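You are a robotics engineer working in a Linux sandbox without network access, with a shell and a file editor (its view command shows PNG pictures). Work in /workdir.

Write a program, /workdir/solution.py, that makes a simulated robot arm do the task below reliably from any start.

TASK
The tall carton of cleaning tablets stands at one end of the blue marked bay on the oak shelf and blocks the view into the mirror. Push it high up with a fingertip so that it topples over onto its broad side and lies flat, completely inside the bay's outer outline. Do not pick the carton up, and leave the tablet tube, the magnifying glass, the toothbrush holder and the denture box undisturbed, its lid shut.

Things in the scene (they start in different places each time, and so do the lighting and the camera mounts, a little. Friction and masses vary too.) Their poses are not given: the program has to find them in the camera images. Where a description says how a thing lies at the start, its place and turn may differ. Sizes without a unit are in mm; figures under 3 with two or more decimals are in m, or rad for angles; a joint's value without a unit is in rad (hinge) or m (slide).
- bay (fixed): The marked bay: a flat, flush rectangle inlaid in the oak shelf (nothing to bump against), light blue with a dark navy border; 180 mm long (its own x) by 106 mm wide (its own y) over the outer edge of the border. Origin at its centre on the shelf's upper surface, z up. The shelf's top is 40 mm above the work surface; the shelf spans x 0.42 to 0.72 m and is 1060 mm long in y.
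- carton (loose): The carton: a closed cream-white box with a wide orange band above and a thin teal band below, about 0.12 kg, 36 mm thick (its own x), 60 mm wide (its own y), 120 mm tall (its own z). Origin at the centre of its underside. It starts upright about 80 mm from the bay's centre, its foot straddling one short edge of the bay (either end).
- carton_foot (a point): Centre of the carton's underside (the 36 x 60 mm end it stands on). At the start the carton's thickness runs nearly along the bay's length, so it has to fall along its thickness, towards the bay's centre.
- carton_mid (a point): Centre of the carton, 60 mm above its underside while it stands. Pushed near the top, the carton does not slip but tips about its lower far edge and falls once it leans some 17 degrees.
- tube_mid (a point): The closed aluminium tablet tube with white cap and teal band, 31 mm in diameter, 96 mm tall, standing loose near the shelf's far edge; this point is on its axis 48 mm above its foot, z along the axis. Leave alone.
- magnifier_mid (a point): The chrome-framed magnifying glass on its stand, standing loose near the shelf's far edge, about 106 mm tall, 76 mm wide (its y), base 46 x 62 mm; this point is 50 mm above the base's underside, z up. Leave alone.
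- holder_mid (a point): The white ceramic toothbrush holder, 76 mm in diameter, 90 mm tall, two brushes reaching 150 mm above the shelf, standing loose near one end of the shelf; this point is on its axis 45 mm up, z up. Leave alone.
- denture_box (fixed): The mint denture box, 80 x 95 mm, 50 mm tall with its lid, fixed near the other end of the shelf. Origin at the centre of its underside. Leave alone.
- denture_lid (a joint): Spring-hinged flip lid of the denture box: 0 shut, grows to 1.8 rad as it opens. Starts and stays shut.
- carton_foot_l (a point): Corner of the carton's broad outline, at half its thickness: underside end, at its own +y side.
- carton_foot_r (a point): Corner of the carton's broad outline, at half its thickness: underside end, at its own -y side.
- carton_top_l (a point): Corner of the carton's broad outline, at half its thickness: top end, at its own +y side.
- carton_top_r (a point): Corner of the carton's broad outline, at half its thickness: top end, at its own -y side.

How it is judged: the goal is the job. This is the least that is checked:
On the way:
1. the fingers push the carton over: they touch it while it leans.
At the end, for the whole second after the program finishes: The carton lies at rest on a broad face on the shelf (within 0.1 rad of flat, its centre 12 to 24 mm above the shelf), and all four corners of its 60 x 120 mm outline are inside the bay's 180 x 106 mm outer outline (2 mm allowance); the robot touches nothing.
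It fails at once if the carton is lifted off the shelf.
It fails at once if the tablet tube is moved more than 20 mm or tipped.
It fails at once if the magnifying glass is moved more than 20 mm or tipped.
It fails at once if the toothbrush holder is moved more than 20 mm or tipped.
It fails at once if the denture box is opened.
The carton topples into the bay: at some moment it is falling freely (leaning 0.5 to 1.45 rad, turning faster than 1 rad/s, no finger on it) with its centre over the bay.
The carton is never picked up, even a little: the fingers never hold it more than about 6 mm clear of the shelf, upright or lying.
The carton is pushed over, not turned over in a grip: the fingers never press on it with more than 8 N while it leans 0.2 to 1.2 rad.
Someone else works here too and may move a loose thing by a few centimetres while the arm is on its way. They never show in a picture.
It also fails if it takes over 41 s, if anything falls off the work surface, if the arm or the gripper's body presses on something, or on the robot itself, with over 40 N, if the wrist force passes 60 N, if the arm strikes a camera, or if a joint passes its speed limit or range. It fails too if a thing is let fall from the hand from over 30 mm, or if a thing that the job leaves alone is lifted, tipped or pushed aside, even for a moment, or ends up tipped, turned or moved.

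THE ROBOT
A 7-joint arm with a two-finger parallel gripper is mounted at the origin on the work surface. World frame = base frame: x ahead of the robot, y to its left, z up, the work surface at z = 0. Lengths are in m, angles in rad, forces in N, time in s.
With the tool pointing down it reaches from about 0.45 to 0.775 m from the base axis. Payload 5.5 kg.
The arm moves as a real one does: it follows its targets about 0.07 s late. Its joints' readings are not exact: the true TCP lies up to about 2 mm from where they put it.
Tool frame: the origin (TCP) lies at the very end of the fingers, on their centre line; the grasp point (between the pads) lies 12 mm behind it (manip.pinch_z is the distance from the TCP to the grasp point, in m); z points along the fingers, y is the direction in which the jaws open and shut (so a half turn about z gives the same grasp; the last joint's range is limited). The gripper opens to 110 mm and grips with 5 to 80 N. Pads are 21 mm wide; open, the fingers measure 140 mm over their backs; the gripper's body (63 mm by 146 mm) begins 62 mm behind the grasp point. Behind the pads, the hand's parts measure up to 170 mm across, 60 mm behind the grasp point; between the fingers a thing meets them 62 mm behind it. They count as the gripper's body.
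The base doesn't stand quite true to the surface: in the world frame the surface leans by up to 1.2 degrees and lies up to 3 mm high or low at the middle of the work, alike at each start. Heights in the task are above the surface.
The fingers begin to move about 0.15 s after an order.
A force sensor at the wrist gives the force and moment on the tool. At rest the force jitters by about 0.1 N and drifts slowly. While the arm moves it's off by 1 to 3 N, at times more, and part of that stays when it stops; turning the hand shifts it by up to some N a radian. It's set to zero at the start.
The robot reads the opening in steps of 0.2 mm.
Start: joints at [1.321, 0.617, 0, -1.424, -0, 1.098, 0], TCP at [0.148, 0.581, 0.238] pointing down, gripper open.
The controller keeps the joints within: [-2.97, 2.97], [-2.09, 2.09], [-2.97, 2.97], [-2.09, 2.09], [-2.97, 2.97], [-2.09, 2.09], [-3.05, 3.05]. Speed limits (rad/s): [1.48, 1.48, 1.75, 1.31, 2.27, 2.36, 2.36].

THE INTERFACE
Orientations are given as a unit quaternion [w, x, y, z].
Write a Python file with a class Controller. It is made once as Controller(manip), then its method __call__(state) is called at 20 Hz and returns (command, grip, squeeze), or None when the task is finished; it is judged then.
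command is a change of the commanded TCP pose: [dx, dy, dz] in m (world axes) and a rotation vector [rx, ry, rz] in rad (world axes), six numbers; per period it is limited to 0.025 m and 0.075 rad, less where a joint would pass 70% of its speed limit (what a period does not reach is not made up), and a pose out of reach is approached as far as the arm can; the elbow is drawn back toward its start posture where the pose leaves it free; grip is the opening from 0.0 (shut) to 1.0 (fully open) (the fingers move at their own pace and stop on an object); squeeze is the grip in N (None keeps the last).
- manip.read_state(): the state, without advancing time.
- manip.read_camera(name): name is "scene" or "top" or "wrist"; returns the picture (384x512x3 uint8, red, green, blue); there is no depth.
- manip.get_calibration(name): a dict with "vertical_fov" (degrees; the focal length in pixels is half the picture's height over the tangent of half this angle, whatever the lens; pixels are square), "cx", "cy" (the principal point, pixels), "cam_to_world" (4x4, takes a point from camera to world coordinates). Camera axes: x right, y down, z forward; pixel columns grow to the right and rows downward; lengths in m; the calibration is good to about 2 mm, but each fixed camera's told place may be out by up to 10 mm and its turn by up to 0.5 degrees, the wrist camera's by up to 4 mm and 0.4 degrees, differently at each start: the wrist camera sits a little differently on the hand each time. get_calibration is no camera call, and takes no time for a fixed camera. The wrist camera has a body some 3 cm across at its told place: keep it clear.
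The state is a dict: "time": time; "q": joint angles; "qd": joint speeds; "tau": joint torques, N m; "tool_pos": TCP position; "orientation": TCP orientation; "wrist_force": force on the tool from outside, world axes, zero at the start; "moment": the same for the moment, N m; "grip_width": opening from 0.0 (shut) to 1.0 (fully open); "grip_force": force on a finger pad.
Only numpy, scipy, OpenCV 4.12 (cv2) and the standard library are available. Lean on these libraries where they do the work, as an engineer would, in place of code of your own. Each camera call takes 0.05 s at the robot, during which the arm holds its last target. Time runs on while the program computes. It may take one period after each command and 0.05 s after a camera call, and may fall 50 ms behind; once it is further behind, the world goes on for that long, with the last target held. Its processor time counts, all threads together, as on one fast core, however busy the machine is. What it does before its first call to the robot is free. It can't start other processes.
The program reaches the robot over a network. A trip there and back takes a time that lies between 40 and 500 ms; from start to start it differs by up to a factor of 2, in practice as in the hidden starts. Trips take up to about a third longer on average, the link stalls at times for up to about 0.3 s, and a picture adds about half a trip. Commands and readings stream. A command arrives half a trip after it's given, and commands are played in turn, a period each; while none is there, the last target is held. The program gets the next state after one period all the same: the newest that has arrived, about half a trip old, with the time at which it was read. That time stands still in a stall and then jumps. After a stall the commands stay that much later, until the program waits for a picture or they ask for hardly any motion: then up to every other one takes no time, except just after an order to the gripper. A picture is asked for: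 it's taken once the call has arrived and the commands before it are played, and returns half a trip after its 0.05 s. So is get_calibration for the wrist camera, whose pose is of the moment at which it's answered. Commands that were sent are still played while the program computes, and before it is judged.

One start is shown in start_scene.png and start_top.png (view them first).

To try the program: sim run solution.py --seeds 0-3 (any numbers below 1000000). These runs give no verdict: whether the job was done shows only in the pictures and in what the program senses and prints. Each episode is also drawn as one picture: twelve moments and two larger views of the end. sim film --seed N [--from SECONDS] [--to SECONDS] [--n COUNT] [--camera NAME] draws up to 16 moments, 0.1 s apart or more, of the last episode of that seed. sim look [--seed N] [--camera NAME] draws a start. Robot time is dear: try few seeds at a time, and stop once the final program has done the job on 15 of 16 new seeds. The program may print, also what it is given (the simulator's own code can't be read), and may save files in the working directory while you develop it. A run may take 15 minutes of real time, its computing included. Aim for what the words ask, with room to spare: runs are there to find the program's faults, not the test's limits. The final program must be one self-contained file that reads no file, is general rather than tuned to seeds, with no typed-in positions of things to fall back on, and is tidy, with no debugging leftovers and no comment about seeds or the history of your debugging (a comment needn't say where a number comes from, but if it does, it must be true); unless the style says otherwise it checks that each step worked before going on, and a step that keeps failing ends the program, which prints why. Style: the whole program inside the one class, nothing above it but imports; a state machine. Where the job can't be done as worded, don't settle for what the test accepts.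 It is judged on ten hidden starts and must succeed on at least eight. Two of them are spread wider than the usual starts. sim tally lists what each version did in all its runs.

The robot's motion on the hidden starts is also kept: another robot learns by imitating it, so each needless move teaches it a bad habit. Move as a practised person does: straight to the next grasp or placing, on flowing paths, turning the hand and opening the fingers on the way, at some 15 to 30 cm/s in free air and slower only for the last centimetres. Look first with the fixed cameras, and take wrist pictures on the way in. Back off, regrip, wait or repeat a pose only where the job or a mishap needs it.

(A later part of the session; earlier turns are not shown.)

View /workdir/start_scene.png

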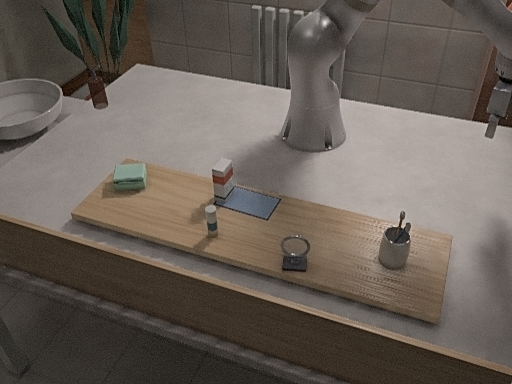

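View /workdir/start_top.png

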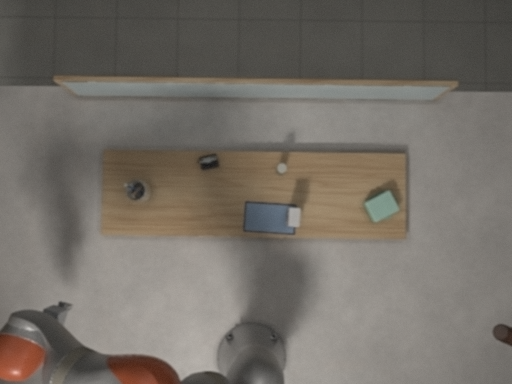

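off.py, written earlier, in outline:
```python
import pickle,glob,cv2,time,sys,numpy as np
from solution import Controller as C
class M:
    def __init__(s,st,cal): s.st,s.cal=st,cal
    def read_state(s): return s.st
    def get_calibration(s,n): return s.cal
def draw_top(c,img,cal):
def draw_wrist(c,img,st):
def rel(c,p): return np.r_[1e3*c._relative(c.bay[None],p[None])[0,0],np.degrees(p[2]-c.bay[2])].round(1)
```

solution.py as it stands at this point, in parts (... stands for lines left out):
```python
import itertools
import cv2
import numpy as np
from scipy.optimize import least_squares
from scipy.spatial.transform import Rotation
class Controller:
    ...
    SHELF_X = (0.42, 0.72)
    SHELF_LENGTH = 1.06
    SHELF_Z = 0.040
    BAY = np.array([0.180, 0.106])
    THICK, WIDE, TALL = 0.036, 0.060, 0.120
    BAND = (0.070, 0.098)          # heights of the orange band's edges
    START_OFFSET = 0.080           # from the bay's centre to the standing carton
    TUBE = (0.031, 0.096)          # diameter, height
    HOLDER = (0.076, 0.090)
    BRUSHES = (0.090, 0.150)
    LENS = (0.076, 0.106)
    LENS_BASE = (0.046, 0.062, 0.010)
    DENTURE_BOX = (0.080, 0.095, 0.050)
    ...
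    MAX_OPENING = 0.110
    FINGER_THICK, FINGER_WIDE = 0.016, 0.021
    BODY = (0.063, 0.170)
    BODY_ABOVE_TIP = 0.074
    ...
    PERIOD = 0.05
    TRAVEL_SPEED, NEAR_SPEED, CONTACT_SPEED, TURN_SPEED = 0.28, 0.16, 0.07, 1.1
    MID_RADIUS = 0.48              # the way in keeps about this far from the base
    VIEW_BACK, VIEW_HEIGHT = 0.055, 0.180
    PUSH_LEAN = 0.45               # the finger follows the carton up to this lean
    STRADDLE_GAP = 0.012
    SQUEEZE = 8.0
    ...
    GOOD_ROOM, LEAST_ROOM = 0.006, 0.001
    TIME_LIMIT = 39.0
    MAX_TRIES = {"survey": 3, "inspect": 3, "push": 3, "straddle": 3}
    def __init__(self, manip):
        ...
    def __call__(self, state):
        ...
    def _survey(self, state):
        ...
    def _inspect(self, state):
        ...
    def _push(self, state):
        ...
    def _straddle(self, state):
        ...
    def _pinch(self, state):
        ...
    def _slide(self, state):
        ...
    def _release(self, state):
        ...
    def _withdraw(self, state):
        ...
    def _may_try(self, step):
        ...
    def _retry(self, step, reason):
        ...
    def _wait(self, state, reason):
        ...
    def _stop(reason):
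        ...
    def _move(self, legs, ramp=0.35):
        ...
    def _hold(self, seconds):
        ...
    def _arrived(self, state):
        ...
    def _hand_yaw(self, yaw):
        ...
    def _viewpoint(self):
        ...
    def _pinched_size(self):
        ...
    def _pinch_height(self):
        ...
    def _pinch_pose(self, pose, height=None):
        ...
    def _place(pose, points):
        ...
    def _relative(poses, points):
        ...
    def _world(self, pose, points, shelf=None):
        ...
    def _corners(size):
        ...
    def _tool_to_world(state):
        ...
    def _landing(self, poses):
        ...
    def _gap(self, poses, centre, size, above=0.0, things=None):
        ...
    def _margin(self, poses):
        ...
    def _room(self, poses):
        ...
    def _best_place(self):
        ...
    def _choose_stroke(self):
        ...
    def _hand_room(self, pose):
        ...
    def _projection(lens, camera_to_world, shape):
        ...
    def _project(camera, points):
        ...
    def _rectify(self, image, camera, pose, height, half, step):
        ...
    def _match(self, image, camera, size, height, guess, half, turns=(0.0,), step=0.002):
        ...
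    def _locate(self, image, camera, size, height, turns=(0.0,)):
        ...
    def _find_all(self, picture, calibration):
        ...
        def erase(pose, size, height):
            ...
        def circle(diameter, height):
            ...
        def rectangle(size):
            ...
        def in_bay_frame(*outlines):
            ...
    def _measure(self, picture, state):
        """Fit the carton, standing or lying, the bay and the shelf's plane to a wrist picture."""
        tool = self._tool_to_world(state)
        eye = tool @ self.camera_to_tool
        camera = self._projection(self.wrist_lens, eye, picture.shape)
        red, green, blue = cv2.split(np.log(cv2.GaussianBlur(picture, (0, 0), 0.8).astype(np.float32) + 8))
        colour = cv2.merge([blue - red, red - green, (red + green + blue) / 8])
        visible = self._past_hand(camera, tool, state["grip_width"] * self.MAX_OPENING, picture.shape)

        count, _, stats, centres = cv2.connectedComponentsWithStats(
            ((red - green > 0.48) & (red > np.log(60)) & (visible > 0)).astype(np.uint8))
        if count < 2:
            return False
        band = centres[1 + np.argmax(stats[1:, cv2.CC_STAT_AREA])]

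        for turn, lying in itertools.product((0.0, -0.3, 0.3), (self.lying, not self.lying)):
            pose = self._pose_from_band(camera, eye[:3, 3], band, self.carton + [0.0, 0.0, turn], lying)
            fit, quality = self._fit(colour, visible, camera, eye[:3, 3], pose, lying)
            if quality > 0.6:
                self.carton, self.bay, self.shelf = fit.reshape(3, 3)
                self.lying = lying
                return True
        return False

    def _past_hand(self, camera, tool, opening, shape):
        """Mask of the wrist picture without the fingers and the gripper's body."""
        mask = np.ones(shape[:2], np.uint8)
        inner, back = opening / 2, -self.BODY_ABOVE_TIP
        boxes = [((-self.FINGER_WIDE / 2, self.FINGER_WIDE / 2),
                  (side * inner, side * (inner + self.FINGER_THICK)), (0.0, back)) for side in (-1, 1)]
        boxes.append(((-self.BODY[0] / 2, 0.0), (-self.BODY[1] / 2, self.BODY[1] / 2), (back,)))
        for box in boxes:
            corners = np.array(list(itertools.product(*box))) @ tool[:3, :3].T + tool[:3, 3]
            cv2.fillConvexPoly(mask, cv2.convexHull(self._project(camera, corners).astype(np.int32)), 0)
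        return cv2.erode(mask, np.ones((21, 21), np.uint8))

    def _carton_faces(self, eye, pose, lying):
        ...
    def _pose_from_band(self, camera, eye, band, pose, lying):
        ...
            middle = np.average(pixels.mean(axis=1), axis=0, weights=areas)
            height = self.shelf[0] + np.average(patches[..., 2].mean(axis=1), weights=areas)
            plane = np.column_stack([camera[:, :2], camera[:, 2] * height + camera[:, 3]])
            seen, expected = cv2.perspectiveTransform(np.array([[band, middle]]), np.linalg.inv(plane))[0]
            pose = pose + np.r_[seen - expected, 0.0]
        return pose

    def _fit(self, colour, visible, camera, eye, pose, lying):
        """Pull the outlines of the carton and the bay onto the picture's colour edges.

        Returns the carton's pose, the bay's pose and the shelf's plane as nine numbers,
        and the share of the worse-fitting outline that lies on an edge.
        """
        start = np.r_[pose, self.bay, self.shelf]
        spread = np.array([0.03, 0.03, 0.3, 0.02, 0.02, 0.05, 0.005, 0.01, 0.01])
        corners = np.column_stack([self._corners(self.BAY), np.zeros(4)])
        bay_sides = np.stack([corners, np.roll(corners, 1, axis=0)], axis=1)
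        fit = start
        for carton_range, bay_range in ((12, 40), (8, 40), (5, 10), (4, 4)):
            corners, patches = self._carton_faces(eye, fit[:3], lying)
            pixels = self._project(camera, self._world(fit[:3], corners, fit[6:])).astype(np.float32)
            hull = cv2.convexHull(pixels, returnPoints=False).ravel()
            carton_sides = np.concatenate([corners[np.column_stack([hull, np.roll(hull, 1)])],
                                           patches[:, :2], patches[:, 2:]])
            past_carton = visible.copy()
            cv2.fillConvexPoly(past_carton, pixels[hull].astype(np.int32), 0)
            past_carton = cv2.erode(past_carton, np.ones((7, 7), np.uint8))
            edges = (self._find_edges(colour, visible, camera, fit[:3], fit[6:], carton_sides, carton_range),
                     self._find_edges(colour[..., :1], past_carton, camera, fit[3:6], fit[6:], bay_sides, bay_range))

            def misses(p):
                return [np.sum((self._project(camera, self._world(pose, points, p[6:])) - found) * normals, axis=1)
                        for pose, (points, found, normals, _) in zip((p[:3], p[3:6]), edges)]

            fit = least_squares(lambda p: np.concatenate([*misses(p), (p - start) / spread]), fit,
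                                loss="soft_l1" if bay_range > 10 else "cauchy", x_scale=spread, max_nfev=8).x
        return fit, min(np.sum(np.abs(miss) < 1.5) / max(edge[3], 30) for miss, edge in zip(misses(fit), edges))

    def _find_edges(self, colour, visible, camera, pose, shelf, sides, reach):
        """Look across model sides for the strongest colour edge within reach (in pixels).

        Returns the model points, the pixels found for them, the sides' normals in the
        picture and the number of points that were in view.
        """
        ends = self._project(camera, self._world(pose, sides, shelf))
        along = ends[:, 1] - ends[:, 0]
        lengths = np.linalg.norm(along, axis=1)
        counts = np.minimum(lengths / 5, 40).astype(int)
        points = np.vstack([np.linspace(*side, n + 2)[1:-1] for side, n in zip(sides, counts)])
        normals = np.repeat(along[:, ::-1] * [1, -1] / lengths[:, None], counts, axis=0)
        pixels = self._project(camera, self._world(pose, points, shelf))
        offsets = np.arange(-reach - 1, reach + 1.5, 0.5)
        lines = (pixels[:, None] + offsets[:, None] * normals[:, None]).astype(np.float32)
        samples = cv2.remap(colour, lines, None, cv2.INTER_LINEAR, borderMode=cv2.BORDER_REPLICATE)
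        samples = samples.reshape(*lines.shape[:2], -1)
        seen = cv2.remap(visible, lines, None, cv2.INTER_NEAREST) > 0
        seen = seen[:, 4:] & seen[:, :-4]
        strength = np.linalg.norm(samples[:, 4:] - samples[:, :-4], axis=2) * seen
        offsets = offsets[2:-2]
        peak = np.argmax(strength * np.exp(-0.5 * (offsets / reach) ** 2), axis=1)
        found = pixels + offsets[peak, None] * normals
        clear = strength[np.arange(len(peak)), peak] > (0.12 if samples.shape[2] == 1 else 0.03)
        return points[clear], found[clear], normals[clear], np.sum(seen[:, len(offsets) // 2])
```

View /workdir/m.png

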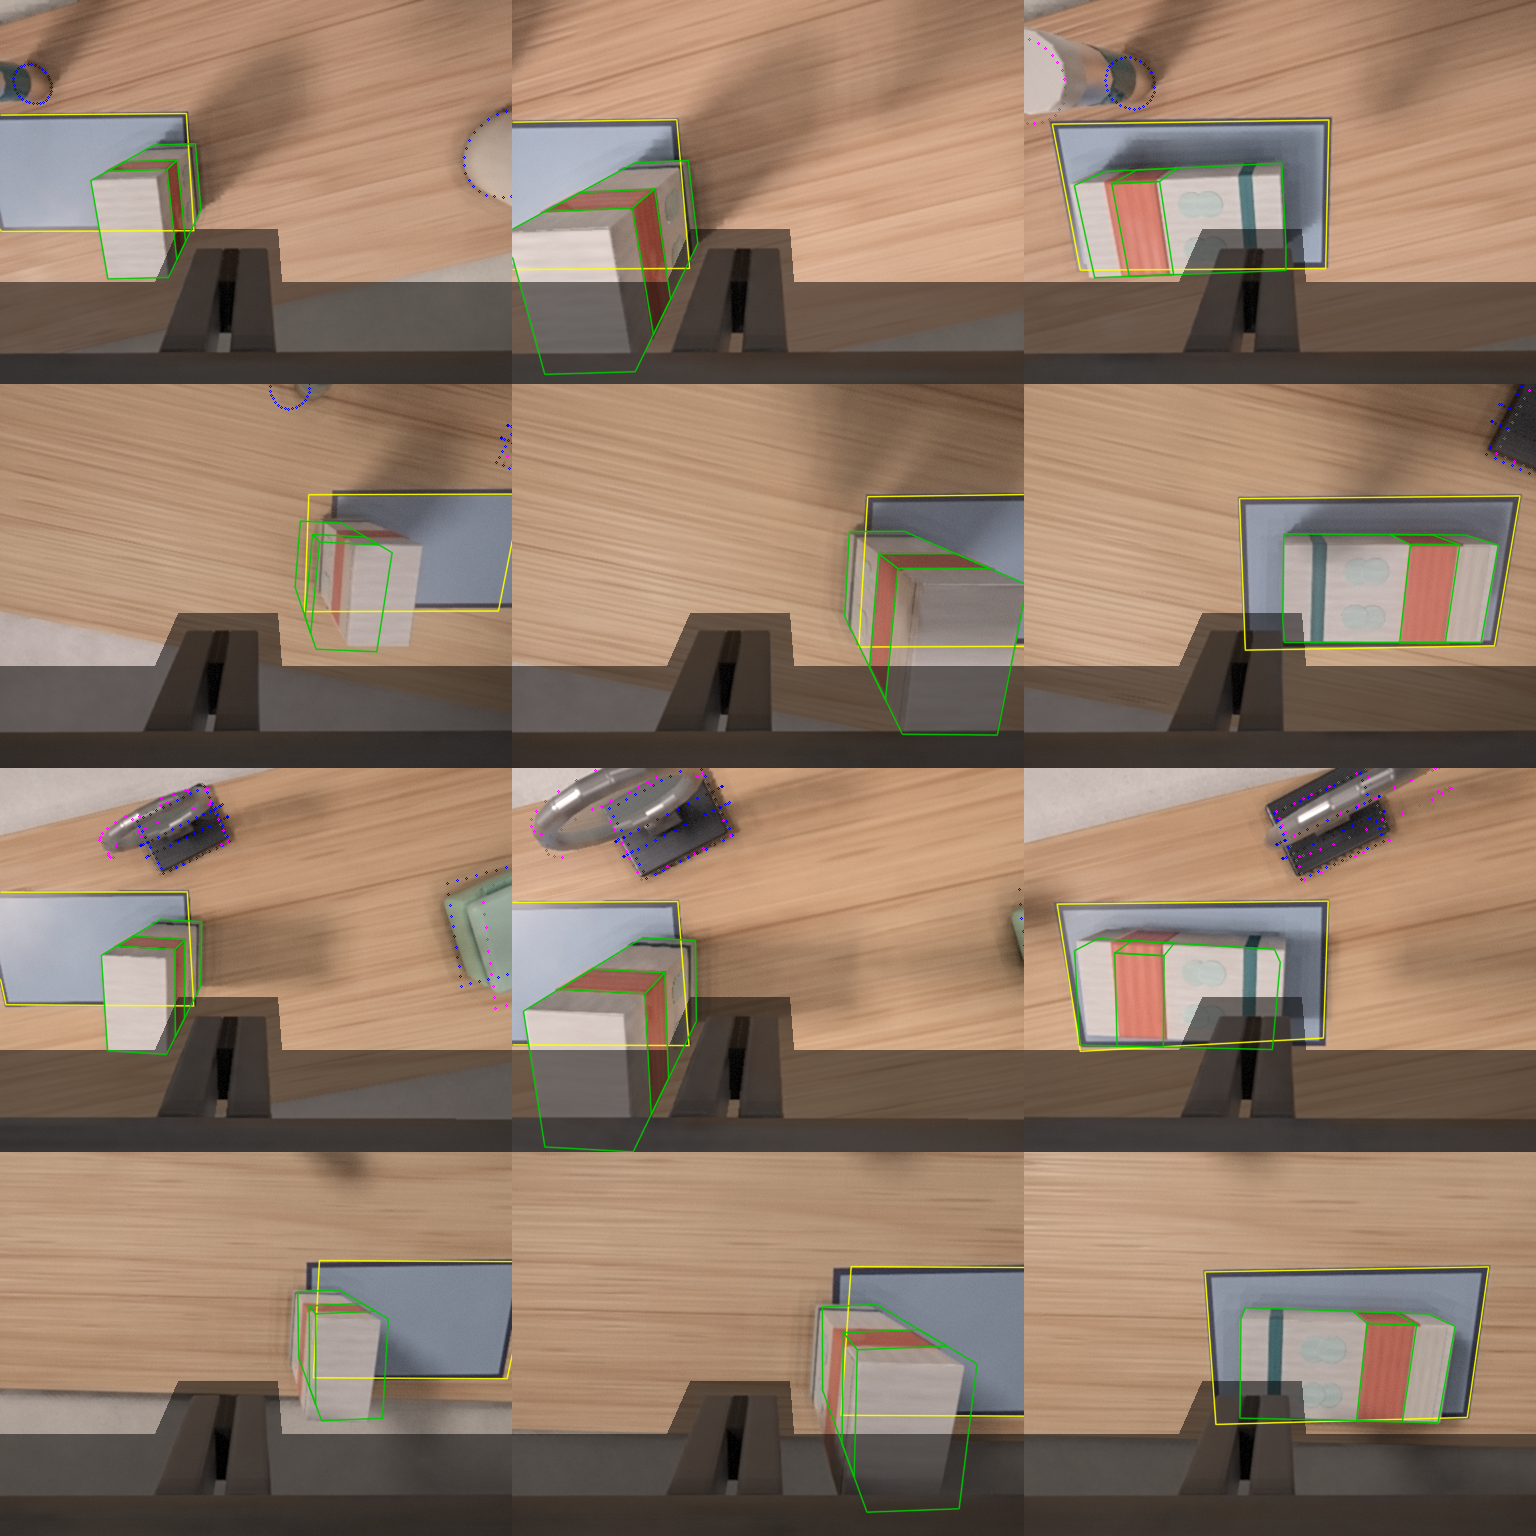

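```bash
cd /workdir; python3 - <<'E'
s=open('solution.py').read()
i=s.index("    def _fit(self")
s=s[:i]+'''    def _fit(self, colour, visible, camera, eye, pose, lying):
        """Pull the outlines of the carton, its band and the bay onto the picture's colour edges.

        Returns the carton's pose, the bay's pose and the shelf's plane as nine numbers,
        and the share of the worst-fitting outline that lies on an edge.
        """
        blueness, redness, light = colour
        any_change = cv2.merge([blueness, light / 3])
        start = fit = np.r_[pose, self.bay, self.shelf]
        spread = np.array([0.03, 0.03, 0.3, 0.02, 0.02, 0.03, 0.002, 0.004, 0.004])
        bay = np.column_stack([self._corners(self.BAY), np.zeros(4)])
        for band_reach, box_reach, bay_reach in ((16, 6, 40), (8, 10, 40), (4, 5, 10), (3, 3, 3)):
            corners, patches = self._carton_faces(eye, fit[:3], lying)
            pixels = self._project(camera, self._world(fit[:3], corners, fit[6:])).astype(np.float32)
            hull = cv2.convexHull(pixels, returnPoints=False).ravel()
            past_carton = cv2.fillConvexPoly(visible.copy(), pixels[hull].astype(np.int32), 0)
            past_carton = cv2.erode(past_carton, np.ones((7, 7), np.uint8))
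            edges = (self._find_edges(redness, visible, camera, fit[:3], fit[6:], patches, band_reach, every=2),
                     self._find_edges(any_change, visible, camera, fit[:3], fit[6:], [corners[hull]], box_reach),
                     self._find_edges(blueness, past_carton, camera, fit[3:6], fit[6:], [bay], bay_reach))

            def misses(p):
                return [np.sum((self._project(camera, self._world(pose, points, p[6:])) - found) * normals, axis=1)
                        for pose, (points, found, normals, _) in zip((p[:3], p[:3], p[3:6]), edges)]

            def residuals(p):
                scale = band_reach / 3
                return np.r_[np.arcsinh(np.concatenate(misses(p)) / scale), (p - start) / spread]

            fit = least_squares(residuals, fit, x_scale=spread, max_nfev=10).x
        return fit, min(np.sum(np.abs(miss) < 1.5) / max(edge[3], 10) for miss, edge in zip(misses(fit), edges))

    def _find_edges(self, image, visible, camera, pose, shelf, polygons, reach, every=1):
        """Look across the sides of model polygons for the strongest edge within reach (in pixels).

        In a one-channel image the value must rise into the polygon; otherwise any change counts.
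        Returns the model points, the pixels found for them, the inward normals in the
        picture and the number of points that were in view.
        """
        points, normals = [np.empty((0, 3))], [np.empty((0, 2))]
        for polygon in polygons:
            pixels = self._project(camera, self._world(pose, polygon, shelf))
            for i in range(0, len(polygon), every):
                j = (i + 1) % len(polygon)
                normal = (pixels[j] - pixels[i])[::-1] * [1, -1]
                length = np.linalg.norm(normal) + 1e-9
                count = min(int(length / 5), 40)
                points.append(np.linspace(polygon[i], polygon[j], count + 2)[1:-1])
                normals.append(np.tile(normal / length * np.sign(normal @ (pixels.mean(axis=0) - pixels[i])),
                                       (count, 1)))
        points, normals = np.vstack(points), np.vstack(normals)
        if len(points) == 0:
            return points, normals, normals, 0
        pixels = self._project(camera, self._world(pose, points, shelf))
        offsets = np.arange(-reach - 1, reach + 1.5, 0.5)
        lines = (pixels[:, None] + offsets[:, None] * normals[:, None]).astype(np.float32)
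        samples = cv2.remap(image, lines, None, cv2.INTER_LINEAR, borderMode=cv2.BORDER_REPLICATE)
        seen = cv2.remap(visible, lines, None, cv2.INTER_NEAREST) > 0
        seen, change, offsets = seen[:, 4:] & seen[:, :-4], samples[:, 4:] - samples[:, :-4], offsets[2:-2]
        strength = seen * (change if image.ndim == 2 else 2 * np.linalg.norm(change, axis=2))
        peak = np.argmax(strength * np.exp(-0.5 * (offsets / reach) ** 2), axis=1)
        clear = strength[np.arange(len(peak)), peak] > 0.07
        found = pixels + offsets[peak, None] * normals
        return points[clear], found[clear], normals[clear], np.sum(seen[:, len(offsets) // 2])
'''
s=s.replace("colour = cv2.merge([blue - red, red - green, (red + green + blue) / 8])","colour = blue - red, red - green, (red + green + blue) / 3")
s=s.replace("boxes.append(((-self.BODY[0] / 2, 0.0), (-self.BODY[1] / 2, self.BODY[1] / 2), (back,)))","boxes.append(((-self.BODY[0] / 3, 0.0), (-self.BODY[1] / 2, self.BODY[1] / 2), (back,)))")
open('solution.py','w').write(s)
E
OMP_NUM_THREADS=1 python3 off.py
```

View /workdir/m.png

```text
True top [ 0.5948 -0.0785  1.3258] [-78.   6.   0.] 0.08816935199999998
   q 0.9857142857142858
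hover True False [ 0.5847 -0.0793  1.3345] [ 0.0426 -0.0096 -0.002 ] [-78.5   3.4   1.9] 0.098
   q 0.9692307692307692
pre True False [ 0.5847 -0.0795  1.3428] [ 0.0413 -0.0133  0.0014] [-78.1   4.2   1.8] 0.097
pred [-0.1  6.6  1.8]
   q 0.32653061224489793
   q 0.18823529411764706
   q 0.1276595744680851
   q 0.18604651162790697
   q 0.3673469387755102
   q 0.12280701754385964
end False True [ 0.5847 -0.0795  1.3428] [ 0.0413 -0.0133  0.0014] [-0.1  6.6  1.8] 0.636
True top [ 0.5522 -0.0434 -1.3408] [-80.   -0.   -2.9] 0.08782101800000008
   q 0.25862068965517243
   q 0.23333333333333334
   q 0.25862068965517243
   q 0.1
   q 0.27586206896551724
   q 0.2111111111111111
hover False False [ 0.5522 -0.0434 -1.3408] [0.04 0.   0.  ] [-80.   -0.   -2.9] 0.633
   q 0.9183673469387755
pre True False [ 0.5604 -0.0618 -1.3332] [ 0.0414 -0.012   0.0014] [-83.2   0.6  -0.4] 0.104
pred [-5.2  0.1 -0.4]
   q 0.9574468085106383
end True True [ 0.5592 -0.0616 -1.3355] [ 0.0414 -0.0021 -0.0009] [-1.3 -1.4 -0.5] 0.092
True top [ 0.6229 -0.0107  1.3708] [-77.8   1.8  -5.7] 0.07996729000000036
   q 0.921875
hover True False [ 0.6064 -0.0129  1.3657] [ 0.0378 -0.0183  0.0022] [-79.9   2.1  -3.5] 0.099
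   q 0.96875
pre True False [ 0.6067 -0.0113  1.3675] [ 0.0372 -0.0205  0.0029] [-80.3   2.2  -3.3] 0.085
pred [-2.4 -2.3 -3.3]
   q 0.4888888888888889
   q 0.2
   q 0.5111111111111111
   q 0.0273972602739726
   q 0.37777777777777777
   q 0.08860759493670886
end False True [ 0.6067 -0.0113  1.3675] [ 0.0372 -0.0205  0.0029] [-2.4 -2.3 -3.3] 0.665
True top [ 0.494  -0.256  -1.5408] [-87.9  -2.4   2.9] 0.07566483599999962
   q 0.15254237288135594
   q 0.0
   q 0.15
   q 0.030303030303030304
   q 0.0
   q 0.03225806451612903
hover False False [ 0.494  -0.256  -1.5408] [0.04 0.   0.  ] [-87.9  -2.4   2.9] 0.393
   q 0.0
   q 0.0
   q 0.0
   q 0.11290322580645161
   q 0.024691358024691357
   q 0.0
pre False False [ 0.494  -0.256  -1.5408] [0.04 0.   0.  ] [-87.9  -2.4   2.9] 0.427
pred [-10.    1.5   2.9]
   q 0.9333333333333333
end True True [ 0.4929 -0.2458 -1.5192] [0.0448 0.0022 0.0006] [-5.8 -3.7 -2.8] 0.068
```

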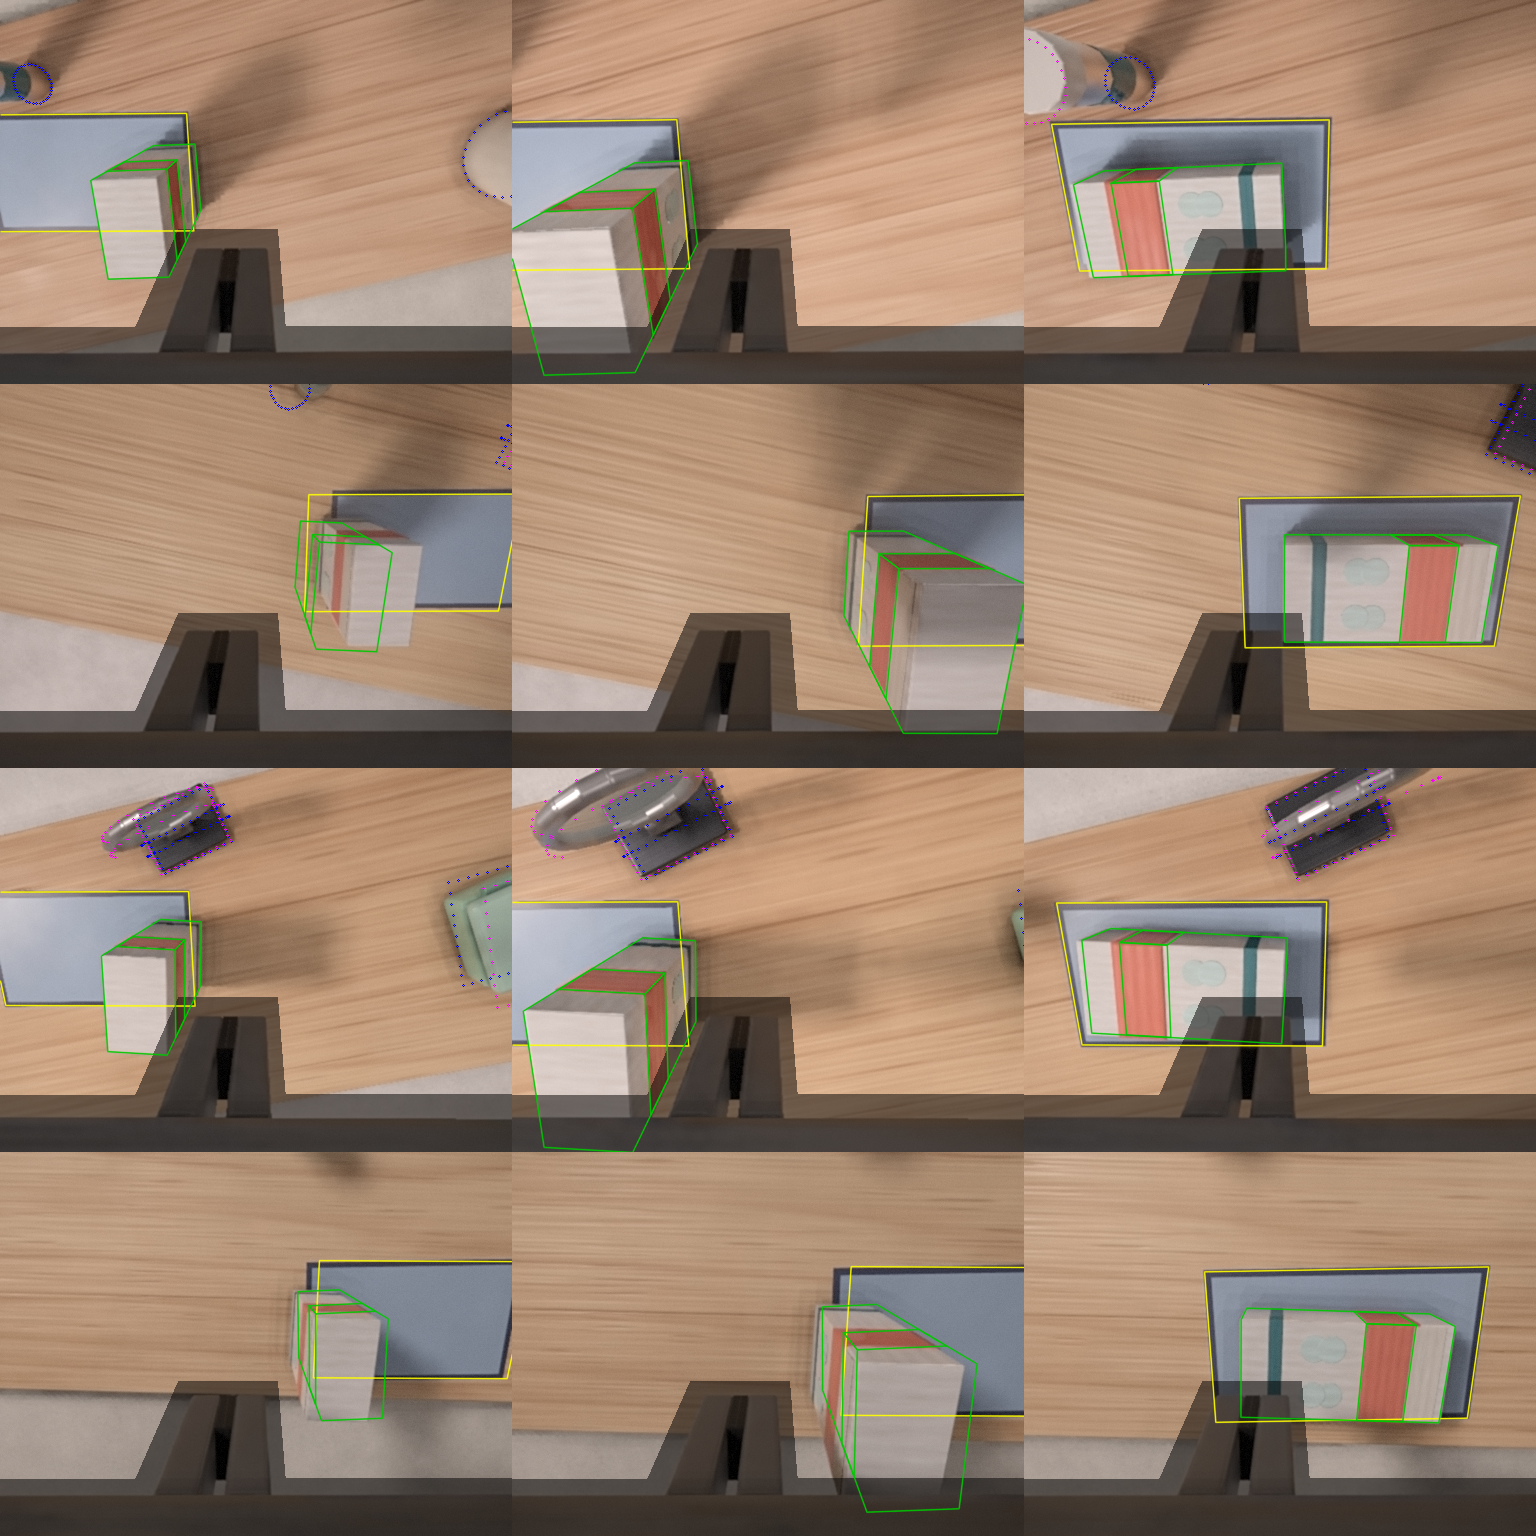

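```bash
cd /workdir; cat > t4.py <<'E'
from off import *
rows=[]
for f in ['0.594_-0.081','0.552_-0.042','0.622_-0.013','0.493_-0.254']:
    d=pickle.load(open(f'data/e_{f}.pkl','rb')); P=d['pics']; row=[]
    for p in P[3:]:
        if p['name']!='wrist' or p['tag']=='post': continue
        r,g,b=cv2.split(np.log(cv2.GaussianBlur(p['img'], (0, 0), 0.8).astype(np.float32) + 8))
        x=r-g; m=x>.38
        print(p['tag'],np.percentile(x,[50,90]).round(2),np.percentile(x[m],[10,50,90]).round(2), np.percentile((2*g-r-b),[10,50,90]).round(2),np.percentile((2*g-r-b)[m],[10,50,90]).round(2))
        im=p['img'][...,::-1].copy(); im[m]=(255,0,0); im[x>.48]=(0,255,0); row.append(im)
    rows.append(np.hstack(row))
cv2.imwrite('m.png',np.vstack(rows))
E
python3 t4.py
```

View /workdir/m.png

```text
hover [0.21 0.25] [0.39 0.56 0.66] [-0.05 -0.04 -0.02] [-0.44 -0.36 -0.27]
pre [0.22 0.25] [0.41 0.58 0.68] [-0.05 -0.04 -0.03] [-0.45 -0.38 -0.3 ]
end [0.21 0.25] [0.42 0.46 0.5 ] [-0.06 -0.04 -0.03] [-0.37 -0.34 -0.31]
hover [0.18 0.22] [0.39 0.43 0.46] [-0.05 -0.    0.01] [-0.33 -0.31 -0.27]
pre [0.19 0.22] [0.42 0.49 0.52] [-0.05 -0.    0.01] [-0.38 -0.35 -0.3 ]
end [0.19 0.22] [0.44 0.49 0.5 ] [-0.06 -0.    0.01] [-0.38 -0.36 -0.33]
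hover [0.2  0.24] [0.4  0.43 0.51] [-0.04 -0.    0.02] [-0.33 -0.29 -0.21]
pre [0.21 0.24] [0.43 0.48 0.54] [-0.05 -0.    0.01] [-0.35 -0.31 -0.25]
end [0.21 0.25] [0.44 0.48 0.5 ] [-0.06 -0.01  0.01] [-0.37 -0.35 -0.33]
hover [0.17 0.21] [0.4  0.44 0.48] [-0.04 -0.01  0.01] [-0.35 -0.32 -0.27]
pre [0.18 0.21] [0.41 0.48 0.55] [-0.04 -0.    0.01] [-0.39 -0.33 -0.25]
end [0.18 0.21] [0.48 0.54 0.55] [-0.04 -0.    0.01] [-0.4  -0.38 -0.35]
```

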